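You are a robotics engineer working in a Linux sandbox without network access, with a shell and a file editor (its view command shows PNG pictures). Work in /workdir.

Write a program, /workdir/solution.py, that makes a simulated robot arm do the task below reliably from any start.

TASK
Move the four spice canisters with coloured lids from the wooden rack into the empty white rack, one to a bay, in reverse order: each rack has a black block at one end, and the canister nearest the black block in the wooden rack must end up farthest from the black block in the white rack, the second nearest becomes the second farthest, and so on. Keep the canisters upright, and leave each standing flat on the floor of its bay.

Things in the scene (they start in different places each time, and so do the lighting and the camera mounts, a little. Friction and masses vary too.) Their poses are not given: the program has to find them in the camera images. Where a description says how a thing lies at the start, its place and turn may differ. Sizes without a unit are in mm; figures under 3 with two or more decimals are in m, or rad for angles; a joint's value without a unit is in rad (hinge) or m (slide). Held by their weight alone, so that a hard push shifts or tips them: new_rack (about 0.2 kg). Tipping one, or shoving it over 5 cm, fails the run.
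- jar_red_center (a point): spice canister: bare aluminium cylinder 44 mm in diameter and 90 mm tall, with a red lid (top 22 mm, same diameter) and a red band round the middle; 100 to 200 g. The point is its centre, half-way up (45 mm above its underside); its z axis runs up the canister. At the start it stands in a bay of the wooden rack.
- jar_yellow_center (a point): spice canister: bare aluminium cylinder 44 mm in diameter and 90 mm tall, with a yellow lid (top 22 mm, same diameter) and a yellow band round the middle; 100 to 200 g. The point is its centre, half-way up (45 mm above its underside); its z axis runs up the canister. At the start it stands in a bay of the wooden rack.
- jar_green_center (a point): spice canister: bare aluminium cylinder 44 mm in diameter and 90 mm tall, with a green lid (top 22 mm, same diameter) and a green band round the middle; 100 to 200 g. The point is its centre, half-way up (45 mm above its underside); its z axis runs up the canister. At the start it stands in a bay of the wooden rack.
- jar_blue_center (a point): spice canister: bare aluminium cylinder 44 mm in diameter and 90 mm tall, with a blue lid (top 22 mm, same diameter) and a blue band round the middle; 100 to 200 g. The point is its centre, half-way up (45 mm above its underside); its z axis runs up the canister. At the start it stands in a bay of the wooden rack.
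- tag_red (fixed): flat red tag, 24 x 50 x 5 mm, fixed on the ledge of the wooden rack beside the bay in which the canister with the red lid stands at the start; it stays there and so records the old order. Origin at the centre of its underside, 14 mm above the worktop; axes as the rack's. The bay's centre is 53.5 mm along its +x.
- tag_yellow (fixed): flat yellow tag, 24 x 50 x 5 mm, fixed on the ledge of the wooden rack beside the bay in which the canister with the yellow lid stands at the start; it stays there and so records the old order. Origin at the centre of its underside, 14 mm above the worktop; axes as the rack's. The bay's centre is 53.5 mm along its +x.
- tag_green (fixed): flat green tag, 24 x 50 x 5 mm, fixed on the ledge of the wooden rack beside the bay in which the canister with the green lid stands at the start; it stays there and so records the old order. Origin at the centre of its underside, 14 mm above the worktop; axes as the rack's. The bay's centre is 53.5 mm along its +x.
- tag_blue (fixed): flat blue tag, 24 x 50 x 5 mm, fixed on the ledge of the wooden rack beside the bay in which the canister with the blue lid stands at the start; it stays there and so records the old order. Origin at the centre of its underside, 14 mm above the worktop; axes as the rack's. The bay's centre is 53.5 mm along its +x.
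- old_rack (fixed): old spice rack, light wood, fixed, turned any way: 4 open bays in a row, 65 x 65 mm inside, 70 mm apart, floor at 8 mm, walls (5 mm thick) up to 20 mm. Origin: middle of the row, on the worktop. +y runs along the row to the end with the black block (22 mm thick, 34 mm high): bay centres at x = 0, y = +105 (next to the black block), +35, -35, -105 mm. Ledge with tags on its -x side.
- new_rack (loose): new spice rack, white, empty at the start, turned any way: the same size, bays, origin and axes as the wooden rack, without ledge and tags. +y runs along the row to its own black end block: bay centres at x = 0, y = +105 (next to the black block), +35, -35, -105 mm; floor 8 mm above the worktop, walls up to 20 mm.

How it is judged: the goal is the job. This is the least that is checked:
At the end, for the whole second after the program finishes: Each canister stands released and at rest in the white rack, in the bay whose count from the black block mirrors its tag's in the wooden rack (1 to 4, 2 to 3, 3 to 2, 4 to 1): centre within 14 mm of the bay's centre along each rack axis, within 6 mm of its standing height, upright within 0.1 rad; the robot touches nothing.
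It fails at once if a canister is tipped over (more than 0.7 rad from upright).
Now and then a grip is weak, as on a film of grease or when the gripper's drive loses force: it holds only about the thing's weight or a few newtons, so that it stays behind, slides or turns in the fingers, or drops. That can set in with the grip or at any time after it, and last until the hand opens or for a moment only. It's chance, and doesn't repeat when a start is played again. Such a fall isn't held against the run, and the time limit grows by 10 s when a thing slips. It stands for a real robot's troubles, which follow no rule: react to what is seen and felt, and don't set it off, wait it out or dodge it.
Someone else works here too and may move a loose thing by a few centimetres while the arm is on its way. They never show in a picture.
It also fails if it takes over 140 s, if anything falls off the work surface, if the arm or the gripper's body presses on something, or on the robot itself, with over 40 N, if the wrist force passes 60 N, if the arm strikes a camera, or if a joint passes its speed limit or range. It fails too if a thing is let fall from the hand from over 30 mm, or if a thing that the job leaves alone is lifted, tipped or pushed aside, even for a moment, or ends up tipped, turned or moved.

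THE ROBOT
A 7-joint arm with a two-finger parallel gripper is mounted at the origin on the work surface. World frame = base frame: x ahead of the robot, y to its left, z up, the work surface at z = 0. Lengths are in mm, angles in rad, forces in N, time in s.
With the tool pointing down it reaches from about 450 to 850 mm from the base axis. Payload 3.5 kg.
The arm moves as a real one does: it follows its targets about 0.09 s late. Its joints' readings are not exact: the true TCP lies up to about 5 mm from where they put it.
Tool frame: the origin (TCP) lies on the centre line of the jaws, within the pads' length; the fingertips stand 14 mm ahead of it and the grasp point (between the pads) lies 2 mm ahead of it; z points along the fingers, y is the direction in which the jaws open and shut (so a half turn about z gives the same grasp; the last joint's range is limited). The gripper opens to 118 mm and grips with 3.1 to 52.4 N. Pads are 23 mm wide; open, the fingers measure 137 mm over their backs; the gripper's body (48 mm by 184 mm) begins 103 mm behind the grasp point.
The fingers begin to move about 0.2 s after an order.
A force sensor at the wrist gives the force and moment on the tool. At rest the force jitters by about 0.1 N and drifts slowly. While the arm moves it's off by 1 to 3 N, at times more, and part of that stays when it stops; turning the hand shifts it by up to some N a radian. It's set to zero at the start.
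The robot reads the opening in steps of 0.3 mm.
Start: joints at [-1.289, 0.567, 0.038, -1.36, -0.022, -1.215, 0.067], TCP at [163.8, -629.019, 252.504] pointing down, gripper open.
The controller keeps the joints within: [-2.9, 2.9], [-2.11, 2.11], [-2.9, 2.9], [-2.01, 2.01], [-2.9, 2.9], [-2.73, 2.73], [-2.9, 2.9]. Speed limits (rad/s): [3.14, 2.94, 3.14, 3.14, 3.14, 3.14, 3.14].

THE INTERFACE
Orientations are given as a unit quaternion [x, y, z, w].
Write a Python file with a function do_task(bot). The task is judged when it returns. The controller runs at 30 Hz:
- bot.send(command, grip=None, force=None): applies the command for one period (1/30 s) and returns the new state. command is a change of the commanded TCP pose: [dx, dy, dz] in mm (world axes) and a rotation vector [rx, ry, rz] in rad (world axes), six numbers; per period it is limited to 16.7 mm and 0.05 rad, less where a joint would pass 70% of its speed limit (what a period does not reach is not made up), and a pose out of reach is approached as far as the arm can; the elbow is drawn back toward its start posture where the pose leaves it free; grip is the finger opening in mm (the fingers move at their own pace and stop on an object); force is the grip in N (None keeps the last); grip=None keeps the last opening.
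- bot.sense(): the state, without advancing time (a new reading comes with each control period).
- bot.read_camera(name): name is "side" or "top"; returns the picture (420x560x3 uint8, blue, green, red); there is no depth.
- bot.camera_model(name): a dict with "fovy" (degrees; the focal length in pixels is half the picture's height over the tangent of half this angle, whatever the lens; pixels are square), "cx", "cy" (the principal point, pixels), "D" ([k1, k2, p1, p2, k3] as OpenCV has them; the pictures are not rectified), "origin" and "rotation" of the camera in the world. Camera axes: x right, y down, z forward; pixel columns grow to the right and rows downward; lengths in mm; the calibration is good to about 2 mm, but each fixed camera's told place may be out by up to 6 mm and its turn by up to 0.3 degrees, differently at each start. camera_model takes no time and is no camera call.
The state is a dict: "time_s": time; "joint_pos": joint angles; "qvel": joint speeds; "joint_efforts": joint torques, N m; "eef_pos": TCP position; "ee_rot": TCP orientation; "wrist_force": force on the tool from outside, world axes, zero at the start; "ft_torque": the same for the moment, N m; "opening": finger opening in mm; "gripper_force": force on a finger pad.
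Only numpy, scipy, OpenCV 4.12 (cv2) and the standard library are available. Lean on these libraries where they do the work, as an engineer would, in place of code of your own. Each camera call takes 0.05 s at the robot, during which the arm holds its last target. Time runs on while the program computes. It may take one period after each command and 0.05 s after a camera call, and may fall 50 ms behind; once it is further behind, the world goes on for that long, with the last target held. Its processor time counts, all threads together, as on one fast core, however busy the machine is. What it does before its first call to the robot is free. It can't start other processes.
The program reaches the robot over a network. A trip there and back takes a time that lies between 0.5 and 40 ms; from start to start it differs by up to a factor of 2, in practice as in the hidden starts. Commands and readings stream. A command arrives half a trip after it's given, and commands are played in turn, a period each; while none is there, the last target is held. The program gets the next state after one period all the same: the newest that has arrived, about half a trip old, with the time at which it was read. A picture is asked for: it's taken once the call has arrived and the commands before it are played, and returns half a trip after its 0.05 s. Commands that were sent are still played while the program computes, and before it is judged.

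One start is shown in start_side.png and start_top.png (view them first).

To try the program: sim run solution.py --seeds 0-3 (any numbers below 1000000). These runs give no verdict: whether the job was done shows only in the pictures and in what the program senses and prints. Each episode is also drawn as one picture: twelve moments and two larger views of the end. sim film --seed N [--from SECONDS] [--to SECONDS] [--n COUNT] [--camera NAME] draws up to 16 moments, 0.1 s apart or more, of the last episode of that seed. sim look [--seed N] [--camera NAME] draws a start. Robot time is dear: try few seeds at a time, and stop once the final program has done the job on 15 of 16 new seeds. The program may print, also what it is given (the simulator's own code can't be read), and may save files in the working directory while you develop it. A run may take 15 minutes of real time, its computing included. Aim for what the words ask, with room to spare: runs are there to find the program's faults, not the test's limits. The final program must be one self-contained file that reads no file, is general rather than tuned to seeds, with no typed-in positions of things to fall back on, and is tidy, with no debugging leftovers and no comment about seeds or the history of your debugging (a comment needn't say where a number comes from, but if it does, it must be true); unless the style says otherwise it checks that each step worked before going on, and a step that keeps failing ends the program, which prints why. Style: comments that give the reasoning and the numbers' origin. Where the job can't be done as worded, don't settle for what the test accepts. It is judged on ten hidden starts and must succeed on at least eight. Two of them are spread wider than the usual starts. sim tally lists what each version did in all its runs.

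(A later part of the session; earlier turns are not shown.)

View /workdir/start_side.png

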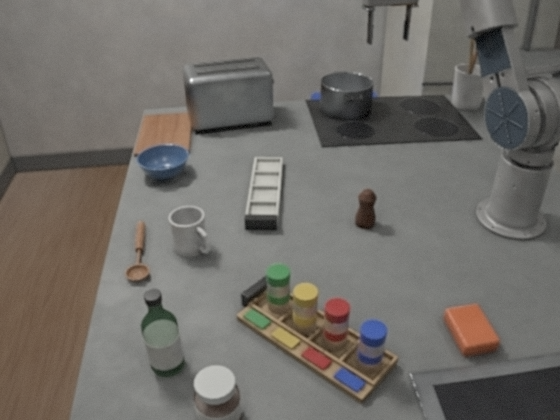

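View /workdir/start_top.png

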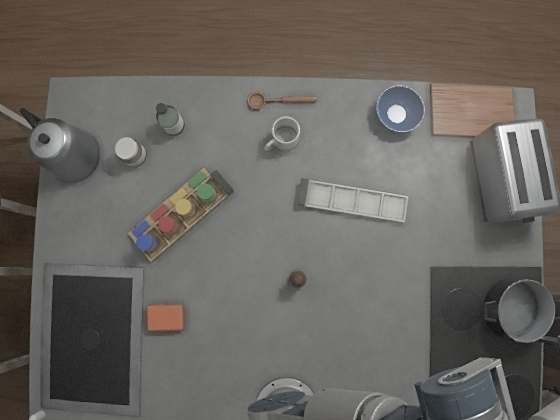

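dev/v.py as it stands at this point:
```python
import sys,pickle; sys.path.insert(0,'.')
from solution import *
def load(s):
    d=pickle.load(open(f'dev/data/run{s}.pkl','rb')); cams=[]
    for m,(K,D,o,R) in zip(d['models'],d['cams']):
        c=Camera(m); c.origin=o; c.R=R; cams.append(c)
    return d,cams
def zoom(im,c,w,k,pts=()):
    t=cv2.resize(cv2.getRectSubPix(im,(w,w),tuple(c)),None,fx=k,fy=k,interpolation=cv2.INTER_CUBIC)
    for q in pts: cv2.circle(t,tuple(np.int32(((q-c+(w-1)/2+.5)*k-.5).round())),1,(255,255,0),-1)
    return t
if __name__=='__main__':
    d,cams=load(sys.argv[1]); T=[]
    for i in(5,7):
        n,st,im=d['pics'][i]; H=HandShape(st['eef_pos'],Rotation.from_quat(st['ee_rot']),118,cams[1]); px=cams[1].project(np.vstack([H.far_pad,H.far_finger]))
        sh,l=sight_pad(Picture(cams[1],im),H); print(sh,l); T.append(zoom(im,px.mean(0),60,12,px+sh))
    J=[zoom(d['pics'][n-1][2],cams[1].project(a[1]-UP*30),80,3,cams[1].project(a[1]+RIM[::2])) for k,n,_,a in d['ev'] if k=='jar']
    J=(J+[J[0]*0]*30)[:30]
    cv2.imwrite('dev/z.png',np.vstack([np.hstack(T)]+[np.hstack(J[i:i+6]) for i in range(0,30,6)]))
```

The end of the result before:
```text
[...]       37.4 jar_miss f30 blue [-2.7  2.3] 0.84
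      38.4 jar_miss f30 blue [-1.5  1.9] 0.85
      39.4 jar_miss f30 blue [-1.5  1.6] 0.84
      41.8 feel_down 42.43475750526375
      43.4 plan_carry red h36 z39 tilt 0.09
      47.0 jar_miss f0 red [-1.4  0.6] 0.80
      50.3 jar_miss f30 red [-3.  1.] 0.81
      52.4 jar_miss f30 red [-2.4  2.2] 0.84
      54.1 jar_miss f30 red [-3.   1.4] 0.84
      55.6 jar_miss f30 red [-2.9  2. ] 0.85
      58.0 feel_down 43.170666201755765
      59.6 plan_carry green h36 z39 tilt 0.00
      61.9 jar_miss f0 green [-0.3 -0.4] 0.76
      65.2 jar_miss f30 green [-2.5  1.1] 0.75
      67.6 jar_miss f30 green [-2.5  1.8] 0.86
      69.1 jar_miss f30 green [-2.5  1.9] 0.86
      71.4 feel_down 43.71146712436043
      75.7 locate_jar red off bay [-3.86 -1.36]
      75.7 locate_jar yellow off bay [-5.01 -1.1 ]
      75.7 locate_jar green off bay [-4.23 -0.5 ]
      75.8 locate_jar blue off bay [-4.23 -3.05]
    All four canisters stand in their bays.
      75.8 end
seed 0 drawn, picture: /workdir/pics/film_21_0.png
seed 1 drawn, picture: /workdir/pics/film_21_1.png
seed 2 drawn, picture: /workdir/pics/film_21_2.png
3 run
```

```bash
cd /workdir; cat > dev/an.py <<'E'
import sys; sys.path.insert(0,'dev')
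from v import *
np.set_printoptions(precision=1,suppress=True,linewidth=200,sign=' ')
for s in sys.argv[1:]:
    d,cams=load(s); print('seed',s); S=cams[1]
    held={n-1:a for k,n,_,a in d['ev'] if k=='jar'}
    for i,(n,st,im) in enumerate(d['pics']):
        if n!='side' or i<5: continue
        p=Picture(S,im); R=Rotation.from_quat(st['ee_rot']); e=st['eef_pos']+[0,0,-1.6]
        H=HandShape(e,R,st['opening'],S); y=R.as_euler('ZYX'); k=S.pixel_size(e)
        if st['opening']>50:
            shapes=[(S.project(H.far_finger),.35),(S.project(H.far_pad),1.)]
            sh,l=match_shapes(-np.exp(p.tone)/100,shapes,4,.8,[S.project(H.near_finger),S.project(H.body)]); t='pad%d'%st['opening']
        else:
            lid=e+UP*54; px,l=sight_jar(p,held[i][0],lid,10,(H.near_finger,H.body)); sh=px-S.project(lid); t='  '+held[i][0]
        print('%5.1f %-8s'%(st['time_s'],t),sh*k,'%.2f'%l,st['eef_pos'].round(),'yaw %.2f tilt %.2f'%(y[0],y[1]),'q',np.array2string(st['joint_pos'],precision=2))
E
python3 dev/an.py 0 1 2 4; python3 dev/v.py 0
```

View /workdir/dev/z.png

```text
seed 0
  3.9 pad117   [-1.5 -1.2] 0.85 [500. -91. 136.] yaw 0.57 tilt 0.00 q [-0.31  0.43  0.26 -1.96 -0.15 -0.78 -0.53]
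  6.4 pad117   [-1.4  0.3] 0.78 [ 437.  281.  136.] yaw 2.14 tilt 0.00 q [ 0.38  0.44  0.34 -1.95 -0.2  -0.8  -1.31]
 10.9 pad62    [-2.5 -0.2] 0.75 [ 427.  354.  129.] yaw 1.67 tilt 0.45 q [ 0.99  0.74 -0.1  -1.55 -0.26 -1.19 -0.64]
 14.2   blue   [-5.2  2.1] 0.88 [ 427.  354.   78.] yaw 1.68 tilt 0.45 q [ 0.99  0.8  -0.11 -1.58 -0.26 -1.1  -0.62]
 19.9   blue   [-0.7  1.3] 0.83 [ 347. -155.   77.] yaw -0.13 tilt 0.45 q [-0.09  0.69 -0.27 -1.89  0.1  -1.03 -0.28]
 21.4   blue   [-2.   2.1] 0.81 [358. -70.  77.] yaw -0.13 tilt 0.45 q [ 0.06  0.67 -0.25 -1.91  0.16 -1.03 -0.15]
 28.2 pad62    [-1.4  1.5] 0.79 [ 435.  283.  128.] yaw 1.68 tilt 0.27 q [ 0.72  0.56  0.07 -1.81 -0.3  -0.97 -0.7 ]
 31.4   yellow [-4.1  2. ] 0.65 [ 436.  284.   78.] yaw 1.68 tilt 0.27 q [ 0.82  0.66 -0.07 -1.81 -0.22 -0.85 -0.75]
 36.4   yellow [-1.6  1.3] 0.82 [ 415. -165.   77.] yaw -0.14 tilt 0.27 q [-0.1   0.67 -0.27 -1.83  0.14 -0.93 -0.29]
 37.9   yellow [-2.6  1.8] 0.76 [427. -79.  77.] yaw -0.13 tilt 0.27 q [ 0.06  0.65 -0.24 -1.86  0.18 -0.92 -0.15]
 44.7 pad62    [-1.   1.6] 0.63 [ 444.  215.  129.] yaw 1.68 tilt 0.09 q [ 0.52  0.46  0.06 -1.95 -0.15 -0.78 -0.99]
 47.9   green  [-4.2  3.3] 0.70 [ 445.  216.   78.] yaw 1.68 tilt 0.09 q [ 0.63  0.57 -0.09 -1.95 -0.05 -0.66 -1.07]
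 49.9   green  [-2.4  2.6] 0.74 [ 560.   59.   76.] yaw 0.38 tilt 0.09 q [ 0.34  0.74 -0.27 -1.65  0.21 -0.88 -0.39]
 51.2   green  [-2.3  0.9] 0.71 [508.  -6.  78.] yaw -0.14 tilt 0.09 q [ 0.26  0.68 -0.33 -1.79  0.3  -0.81 -0.09]
 52.6   green  [-1.7  0.3] 0.75 [496. -88.  77.] yaw -0.13 tilt 0.09 q [ 0.08  0.66 -0.29 -1.81  0.24 -0.8  -0.21]
 59.4 pad62    [ 1.7 -5.3] 0.34 [ 448.  140.  129.] yaw 1.68 tilt 0.36 q [ 0.61  0.51 -0.04 -1.97 -0.4  -0.87 -0.81]
 62.6   red    [-3.3  1.7] 0.76 [ 448.  141.   78.] yaw 1.68 tilt 0.36 q [ 0.74  0.64 -0.22 -1.97 -0.29 -0.73 -0.88]
 65.2   red    [-1.1  4.4] 0.85 [579. -12.  77.] yaw -0.13 tilt 0.36 q [ 0.12  0.89 -0.21 -1.35  0.2  -1.29 -0.01]
 66.0   red    [-1.1  3.6] 0.85 [573. -42.  77.] yaw -0.13 tilt 0.36 q [ 0.05  0.87 -0.16 -1.37  0.15 -1.27 -0.01]
 67.1   red    [-0.6  4. ] 0.86 [566. -98.  77.] yaw -0.13 tilt 0.36 q [-0.06  0.85 -0.1  -1.39  0.07 -1.26 -0.05]
 74.1 pad62    [-4.9 -2.9] 0.81 [ 389.  401.  220.] yaw 0.80 tilt 0.00 q [ 0.76  0.42  0.14 -1.7  -0.07 -1.03  0.12]
seed 1
  5.3 pad117   [-2.1 -2. ] 0.82 [ 453.  327.  136.] yaw 0.41 tilt 0.00 q [ 0.5   0.5   0.26 -1.82 -0.17 -0.84  0.43]
  7.7 pad117   [-0.6 -3.3] 0.79 [584. -49. 137.] yaw 0.65 tilt -0.00 q [-0.09  0.56  0.09 -1.71 -0.06 -0.88 -0.62]
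 12.1 pad62    [-0.5 -6.1] 0.69 [537. -30. 128.] yaw 1.25 tilt 0.09 q [ 0.03  0.53  0.03 -1.82 -0.13 -0.83 -1.1 ]
 15.3   green  [ 1.8  1.5] 0.71 [538. -29.  78.] yaw 1.25 tilt 0.09 q [ 0.1   0.62 -0.06 -1.84 -0.07 -0.72 -1.14]
 18.6   green  [ 0.8 -2.9] 0.67 [ 582.  376.   78.] yaw 1.00 tilt 0.09 q [ 0.65  0.86 -0.02 -1.3  -0.02 -1.07 -0.36]
 20.1   green  [-0.  -3.1] 0.72 [ 509.  423.   77.] yaw 1.00 tilt 0.09 q [ 0.76  0.81 -0.01 -1.4  -0.02 -1.01 -0.24]
 27.1 pad62    [-0.5 -1.8] 0.71 [518. -87. 126.] yaw 1.25 tilt 0.18 q [ 0.09  0.56 -0.12 -1.83 -0.15 -0.82 -1.17]
 30.9   blue   [ 2.4 -0.4] 0.76 [520. -88.  78.] yaw 1.25 tilt 0.18 q [ 0.1   0.64 -0.15 -1.86 -0.12 -0.71 -1.17]
 34.1   blue   [ 1.2 -3.7] 0.77 [ 543.  320.   77.] yaw 1.00 tilt 0.18 q [ 0.66  0.82 -0.07 -1.42 -0.02 -1.07 -0.39]
 35.6   blue   [ 0.9 -3.7] 0.80 [ 472.  365.   77.] yaw 1.00 tilt 0.18 q [ 0.77  0.77 -0.05 -1.52 -0.02 -1.02 -0.27]
 42.7 pad62    [ 0.1 -5.3] 0.85 [ 495. -155.  126.] yaw 1.25 tilt 0.00 q [-0.19  0.51 -0.07 -1.86  0.05 -0.77 -1.53]
 45.9   red    [ 2.6 -1.2] 0.70 [ 496. -155.   76.] yaw 1.25 tilt -0.00 q [-0.19  0.59 -0.07 -1.9   0.07 -0.66 -1.55]
 49.8   red    [ 1. -4.] 0.77 [ 507.  259.   76.] yaw 1.00 tilt 0.00 q [ 0.61  0.66 -0.11 -1.75  0.1  -0.74 -0.56]
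 51.3   red    [ 1.  -3.8] 0.80 [ 434.  305.   76.] yaw 1.00 tilt 0.00 q [ 0.76  0.62 -0.12 -1.85  0.11 -0.68 -0.43]
 57.8 pad62    [ 0.2 -3.7] 0.84 [ 475. -221.  128.] yaw 1.25 tilt 0.18 q [-0.11  0.55 -0.22 -1.86 -0.1  -0.75 -1.47]
 61.1   yellow [ 4.2 -2.4] 0.86 [ 474. -220.   76.] yaw 1.25 tilt 0.18 q [-0.11  0.63 -0.21 -1.9  -0.09 -0.63 -1.46]
 65.1   yellow [ 2.1 -5.4] 0.78 [ 469.  200.   76.] yaw 1.00 tilt 0.18 q [ 0.62  0.67 -0.15 -1.78  0.   -0.85 -0.51]
 67.2   yellow [ 2.5 -5.6] 0.74 [ 397.  245.   76.] yaw 1.00 tilt 0.18 q [ 0.77  0.62 -0.15 -1.89  0.03 -0.81 -0.38]
 74.6 pad62    [ 5.  -3.2] 0.77 [ 391. -399.  221.] yaw -0.80 tilt 0.00 q [-0.52  0.52 -0.33 -1.6   0.19 -1.06 -0.1 ]
seed 2
  4.0 pad117   [-1.4 -3. ] 0.78 [ 568. -129.  137.] yaw -0.76 tilt -0.00 q [-0.24  0.55  0.12 -1.72 -0.08 -0.87  0.67]
  6.2 pad117   [-4.3 -2.4] 0.74 [ 470.  244.  136.] yaw 0.47 tilt 0.00 q [ 0.35  0.46  0.25 -1.9  -0.16 -0.8   0.22]
 11.7 pad62    [-2.9 -1.7] 0.77 [ 451.  336.  129.] yaw 2.14 tilt -0.54 q [ 0.06  0.59  0.49 -1.8   0.35 -0.89 -1.89]
 15.0   yellow [-5.  -0.4] 0.83 [ 452.  336.   78.] yaw 2.14 tilt -0.54 q [ 0.18  0.67  0.31 -1.78  0.47 -0.84 -2.04]
 16.2   yellow [-5.4 -0.7] 0.83 [ 397.  258.   76.] yaw 2.12 tilt -0.54 q [ 0.12  0.6   0.23 -1.97  0.56 -0.81 -2.25]
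 20.3   yellow [-2.5  0. ] 0.86 [ 536. -340.   76.] yaw 1.92 tilt -0.54 q [-0.74  0.98  0.17 -1.11  0.16 -1.51 -2.57]
 21.8   yellow [-2.8  0.2] 0.86 [ 617. -310.   76.] yaw 1.92 tilt -0.54 q [-0.67  1.07  0.26 -0.91  0.13 -1.6  -2.44]
 29.4 pad62    [-3.  -1.6] 0.72 [ 484.  278.  127.] yaw -1.00 tilt 0.18 q [ 0.66  0.63 -0.29 -1.67  0.44 -0.94  1.15]
 32.7   blue   [-5.9 -0.9] 0.81 [ 483.  277.   78.] yaw -1.00 tilt 0.18 q [ 0.52  0.65 -0.08 -1.75  0.32 -0.79  1.24]
 34.5   blue   [-4.6 -0.4] 0.75 [ 478.   86.   78.] yaw -0.10 tilt 0.18 q [ 0.16  0.59  0.07 -1.87  0.03 -0.85  0.3 ]
 37.3   blue   [-2.7  1.6] 0.83 [ 512. -275.   77.] yaw 1.92 tilt 0.18 q [-0.43  0.59  0.08 -1.92 -0.36 -0.55 -1.98]
 38.3   blue   [-2.5  1.3] 0.85 [ 554. -260.   77.] yaw 1.92 tilt 0.18 q [-0.34  0.64  0.04 -1.81 -0.3  -0.6  -1.99]
 39.3   blue   [-2.1  0.9] 0.85 [ 592. -246.   77.] yaw 1.92 tilt 0.18 q [-0.28  0.69  0.02 -1.71 -0.26 -0.66 -1.99]
 47.0 pad62    [-2.3 -0.6] 0.77 [ 525.  220.  128.] yaw -1.00 tilt 0.09 q [ 0.62  0.66 -0.35 -1.63  0.37 -0.93  1.11]
 50.2   red    [-5.6 -0.6] 0.82 [ 525.  219.   77.] yaw -1.00 tilt 0.09 q [ 0.47  0.67 -0.11 -1.72  0.22 -0.79  1.23]
 52.3   red    [-4.1 -0.9] 0.83 [ 546.    0.   78.] yaw -1.12 tilt 0.09 q [ 0.09  0.65 -0.12 -1.76  0.22 -0.78  0.96]
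 54.1   red    [-3.3 -0.7] 0.85 [ 649. -150.   76.] yaw -1.22 tilt 0.09 q [-0.2   0.81 -0.04 -1.41  0.12 -0.98  0.93]
 55.6   red    [-3.2 -0.3] 0.85 [ 569. -180.   78.] yaw -1.22 tilt 0.09 q [-0.27  0.7  -0.03 -1.63  0.12 -0.87  0.85]
 61.9 pad62    [-1.9 -1.3] 0.69 [ 563.  162.  129.] yaw -1.00 tilt -0.00 q [ 0.32  0.58  0.03 -1.7  -0.03 -0.86  1.36]
 65.1   green  [-5.3 -0. ] 0.76 [ 562.  162.   78.] yaw -1.00 tilt -0.00 q [ 0.34  0.66 -0.01 -1.73  0.01 -0.75  1.33]
 67.5   green  [-3.2 -0. ] 0.85 [624. -85.  78.] yaw -1.22 tilt -0.00 q [-0.06  0.72 -0.04 -1.59  0.03 -0.83  1.12]
 69.0   green  [-3.5  0.2] 0.85 [ 545. -114.   78.] yaw -1.23 tilt -0.00 q [-0.11  0.63 -0.05 -1.8   0.05 -0.71  1.03]
 75.6 pad62    [-4.8  0. ] 0.80 [ 387.  401.  223.] yaw 0.80 tilt -0.00 q [ 0.61  0.39  0.35 -1.75 -0.15 -1.03  0.21]
seed 4
  4.0 pad117   [ 2.  -1.2] 0.83 [ 508. -111.  136.] yaw 0.56 tilt 0.00 q [-0.36  0.44  0.27 -1.93 -0.16 -0.79 -0.55]
  6.4 pad117   [-1.1 -1.9] 0.83 [ 481.  296.  136.] yaw 0.43 tilt 0.00 q [ 0.51  0.52  0.15 -1.78 -0.1  -0.85  0.27]
 11.4 pad62    [ 0.9 -2.2] 0.76 [ 470.  391.  128.] yaw -1.06 tilt -0.00 q [ 0.87  0.67 -0.19 -1.57  0.15 -0.92  1.68]
 14.5   red    [-1.9 -3.3] 0.67 [ 470.  390.   78.] yaw -1.06 tilt -0.00 q [ 0.79  0.71 -0.07 -1.63  0.07 -0.8   1.75]
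 18.3   red    [ 2.   0.5] 0.82 [642. -80.  78.] yaw -0.47 tilt -0.00 q [-0.12  0.73  0.07 -1.56 -0.06 -0.85  0.45]
 19.8   red    [ 2.4  0.6] 0.83 [ 602. -157.   78.] yaw -0.48 tilt -0.00 q [-0.23  0.7   0.04 -1.63 -0.03 -0.81  0.3 ]
 27.8 pad62    [-1.9 -2.1] 0.83 [ 389.  405.  220.] yaw 0.80 tilt 0.00 q [ 0.72  0.41  0.2  -1.7  -0.09 -1.03  0.15]
 31.2 pad62    [ 4.6 -2. ] 0.75 [ 599. -153.  129.] yaw -0.48 tilt -0.00 q [-0.13  0.66 -0.11 -1.57  0.09 -0.92  0.21]
 34.3   red    [ 0.6  0.2] 0.79 [ 598. -153.   78.] yaw -0.48 tilt -0.00 q [-0.17  0.71 -0.04 -1.62  0.04 -0.81  0.25]
 35.4   red    [ 1.1 -0. ] 0.80 [ 563. -231.   77.] yaw -0.48 tilt -0.00 q [-0.31  0.7  -0.03 -1.65  0.03 -0.79  0.12]
 36.9   red    [ 0.7 -0.3] 0.81 [ 603. -154.   77.] yaw -0.47 tilt -0.00 q [-0.18  0.71 -0.03 -1.61  0.02 -0.82  0.26]
 45.0 pad62    [-1.9 -2.1] 0.82 [ 389.  404.  220.] yaw 0.80 tilt 0.00 q [ 0.72  0.42  0.19 -1.7  -0.09 -1.03  0.15]
 48.3 pad62    [ 4.5 -1.8] 0.72 [ 604. -155.  129.] yaw -0.48 tilt -0.00 q [-0.13  0.67 -0.11 -1.55  0.09 -0.92  0.21]
 51.4   red    [ 1.  -0.2] 0.79 [ 603. -155.   78.] yaw -0.48 tilt -0.00 q [-0.17  0.71 -0.04 -1.61  0.04 -0.82  0.25]
 52.6   red    [ 1.3 -0.2] 0.80 [ 563. -231.   78.] yaw -0.48 tilt -0.00 q [-0.32  0.7  -0.03 -1.65  0.03 -0.79  0.12]
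 54.1   red    [ 1.  -0.2] 0.81 [ 603. -154.   77.] yaw -0.47 tilt -0.00 q [-0.18  0.71 -0.03 -1.61  0.02 -0.82  0.26]
 61.1 pad62    [ 1.4 -2. ] 0.80 [ 503.  330.  126.] yaw -1.06 tilt 0.09 q [ 0.6   0.62 -0.02 -1.63  0.13 -0.89  1.56]
 70.3 pad62    [ 4.7  0.2] 0.73 [ 392. -403.  221.] yaw -0.80 tilt -0.00 q [-0.69  0.46 -0.07 -1.64  0.03 -1.04  0.03]
 73.4 pad62    [ 1.3 -1.9] 0.80 [ 504.  333.  128.] yaw -1.06 tilt 0.09 q [ 0.56  0.61  0.05 -1.64  0.08 -0.89  1.61]
 76.6   yellow [-0.9 -1.4] 0.58 [ 504.  332.   76.] yaw -1.06 tilt 0.09 q [ 0.57  0.68  0.04 -1.68  0.09 -0.78  1.59]
 79.7   yellow [ 1.6  0.1] 0.75 [580. -48.  76.] yaw -0.48 tilt 0.09 q [-0.11  0.68  0.09 -1.68 -0.03 -0.87  0.46]
 81.9   yellow [ 2.6  0.7] 0.77 [ 542. -121.   77.] yaw -0.47 tilt 0.09 q [-0.2   0.65  0.03 -1.74  0.01 -0.83  0.29]
 89.3 pad62    [ 1.6 -1.9] 0.83 [ 541.  270.  128.] yaw -1.06 tilt 0.09 q [ 0.47  0.62 -0.01 -1.62  0.12 -0.91  1.45]
 92.5   green  [-0.8 -0.6] 0.67 [ 541.  271.   79.] yaw -1.06 tilt 0.09 q [ 0.45  0.68  0.02 -1.66  0.11 -0.8   1.46]
 95.0   green  [ 0.4  2.2] 0.81 [517. -16.  78.] yaw -0.48 tilt 0.09 q [-0.05  0.59  0.08 -1.86  0.   -0.77  0.49]
 96.4   green  [ 1.1  2.1] 0.83 [478. -92.  79.] yaw -0.48 tilt 0.09 q [-0.16  0.56  0.01 -1.93  0.04 -0.74  0.31]
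102.9 pad62    [ 2.3 -2.6] 0.77 [ 569.  211.  127.] yaw -1.06 tilt 0.27 q [ 0.23  0.66  0.06 -1.56  0.27 -1.01  1.19]
111.5 pad62    [ 4.3 -0.2] 0.69 [ 392. -402.  222.] yaw -0.80 tilt -0.00 q [-0.71  0.45 -0.05 -1.65  0.02 -1.04  0.04]
114.5 pad62    [ 2.1 -2.6] 0.77 [ 570.  210.  128.] yaw -1.06 tilt 0.27 q [ 0.19  0.64  0.13 -1.57  0.22 -1.    1.22]
117.6   blue   [ 1.3 -1.2] 0.73 [ 570.  211.   77.] yaw -1.06 tilt 0.27 q [ 0.18  0.71  0.13 -1.61  0.22 -0.9   1.2 ]
120.2   blue   [ 0.1 -0.2] 0.85 [ 454.   18.   76.] yaw -0.48 tilt 0.27 q [-0.05  0.59  0.1  -1.9   0.1  -0.89  0.45]
121.7   blue   [ 0.6 -0.1] 0.84 [415. -58.  76.] yaw -0.48 tilt 0.27 q [-0.15  0.57  0.02 -1.96  0.11 -0.87  0.27]
127.9 pad62    [-2.6 -0. ] 0.83 [ 390.  403.  221.] yaw 0.80 tilt 0.00 q [ 0.67  0.41  0.26 -1.72 -0.12 -1.04  0.18]
[-0.71300399  0.07175583] 0.8575906
[-0.98720584  0.95872891] 0.7955574
```

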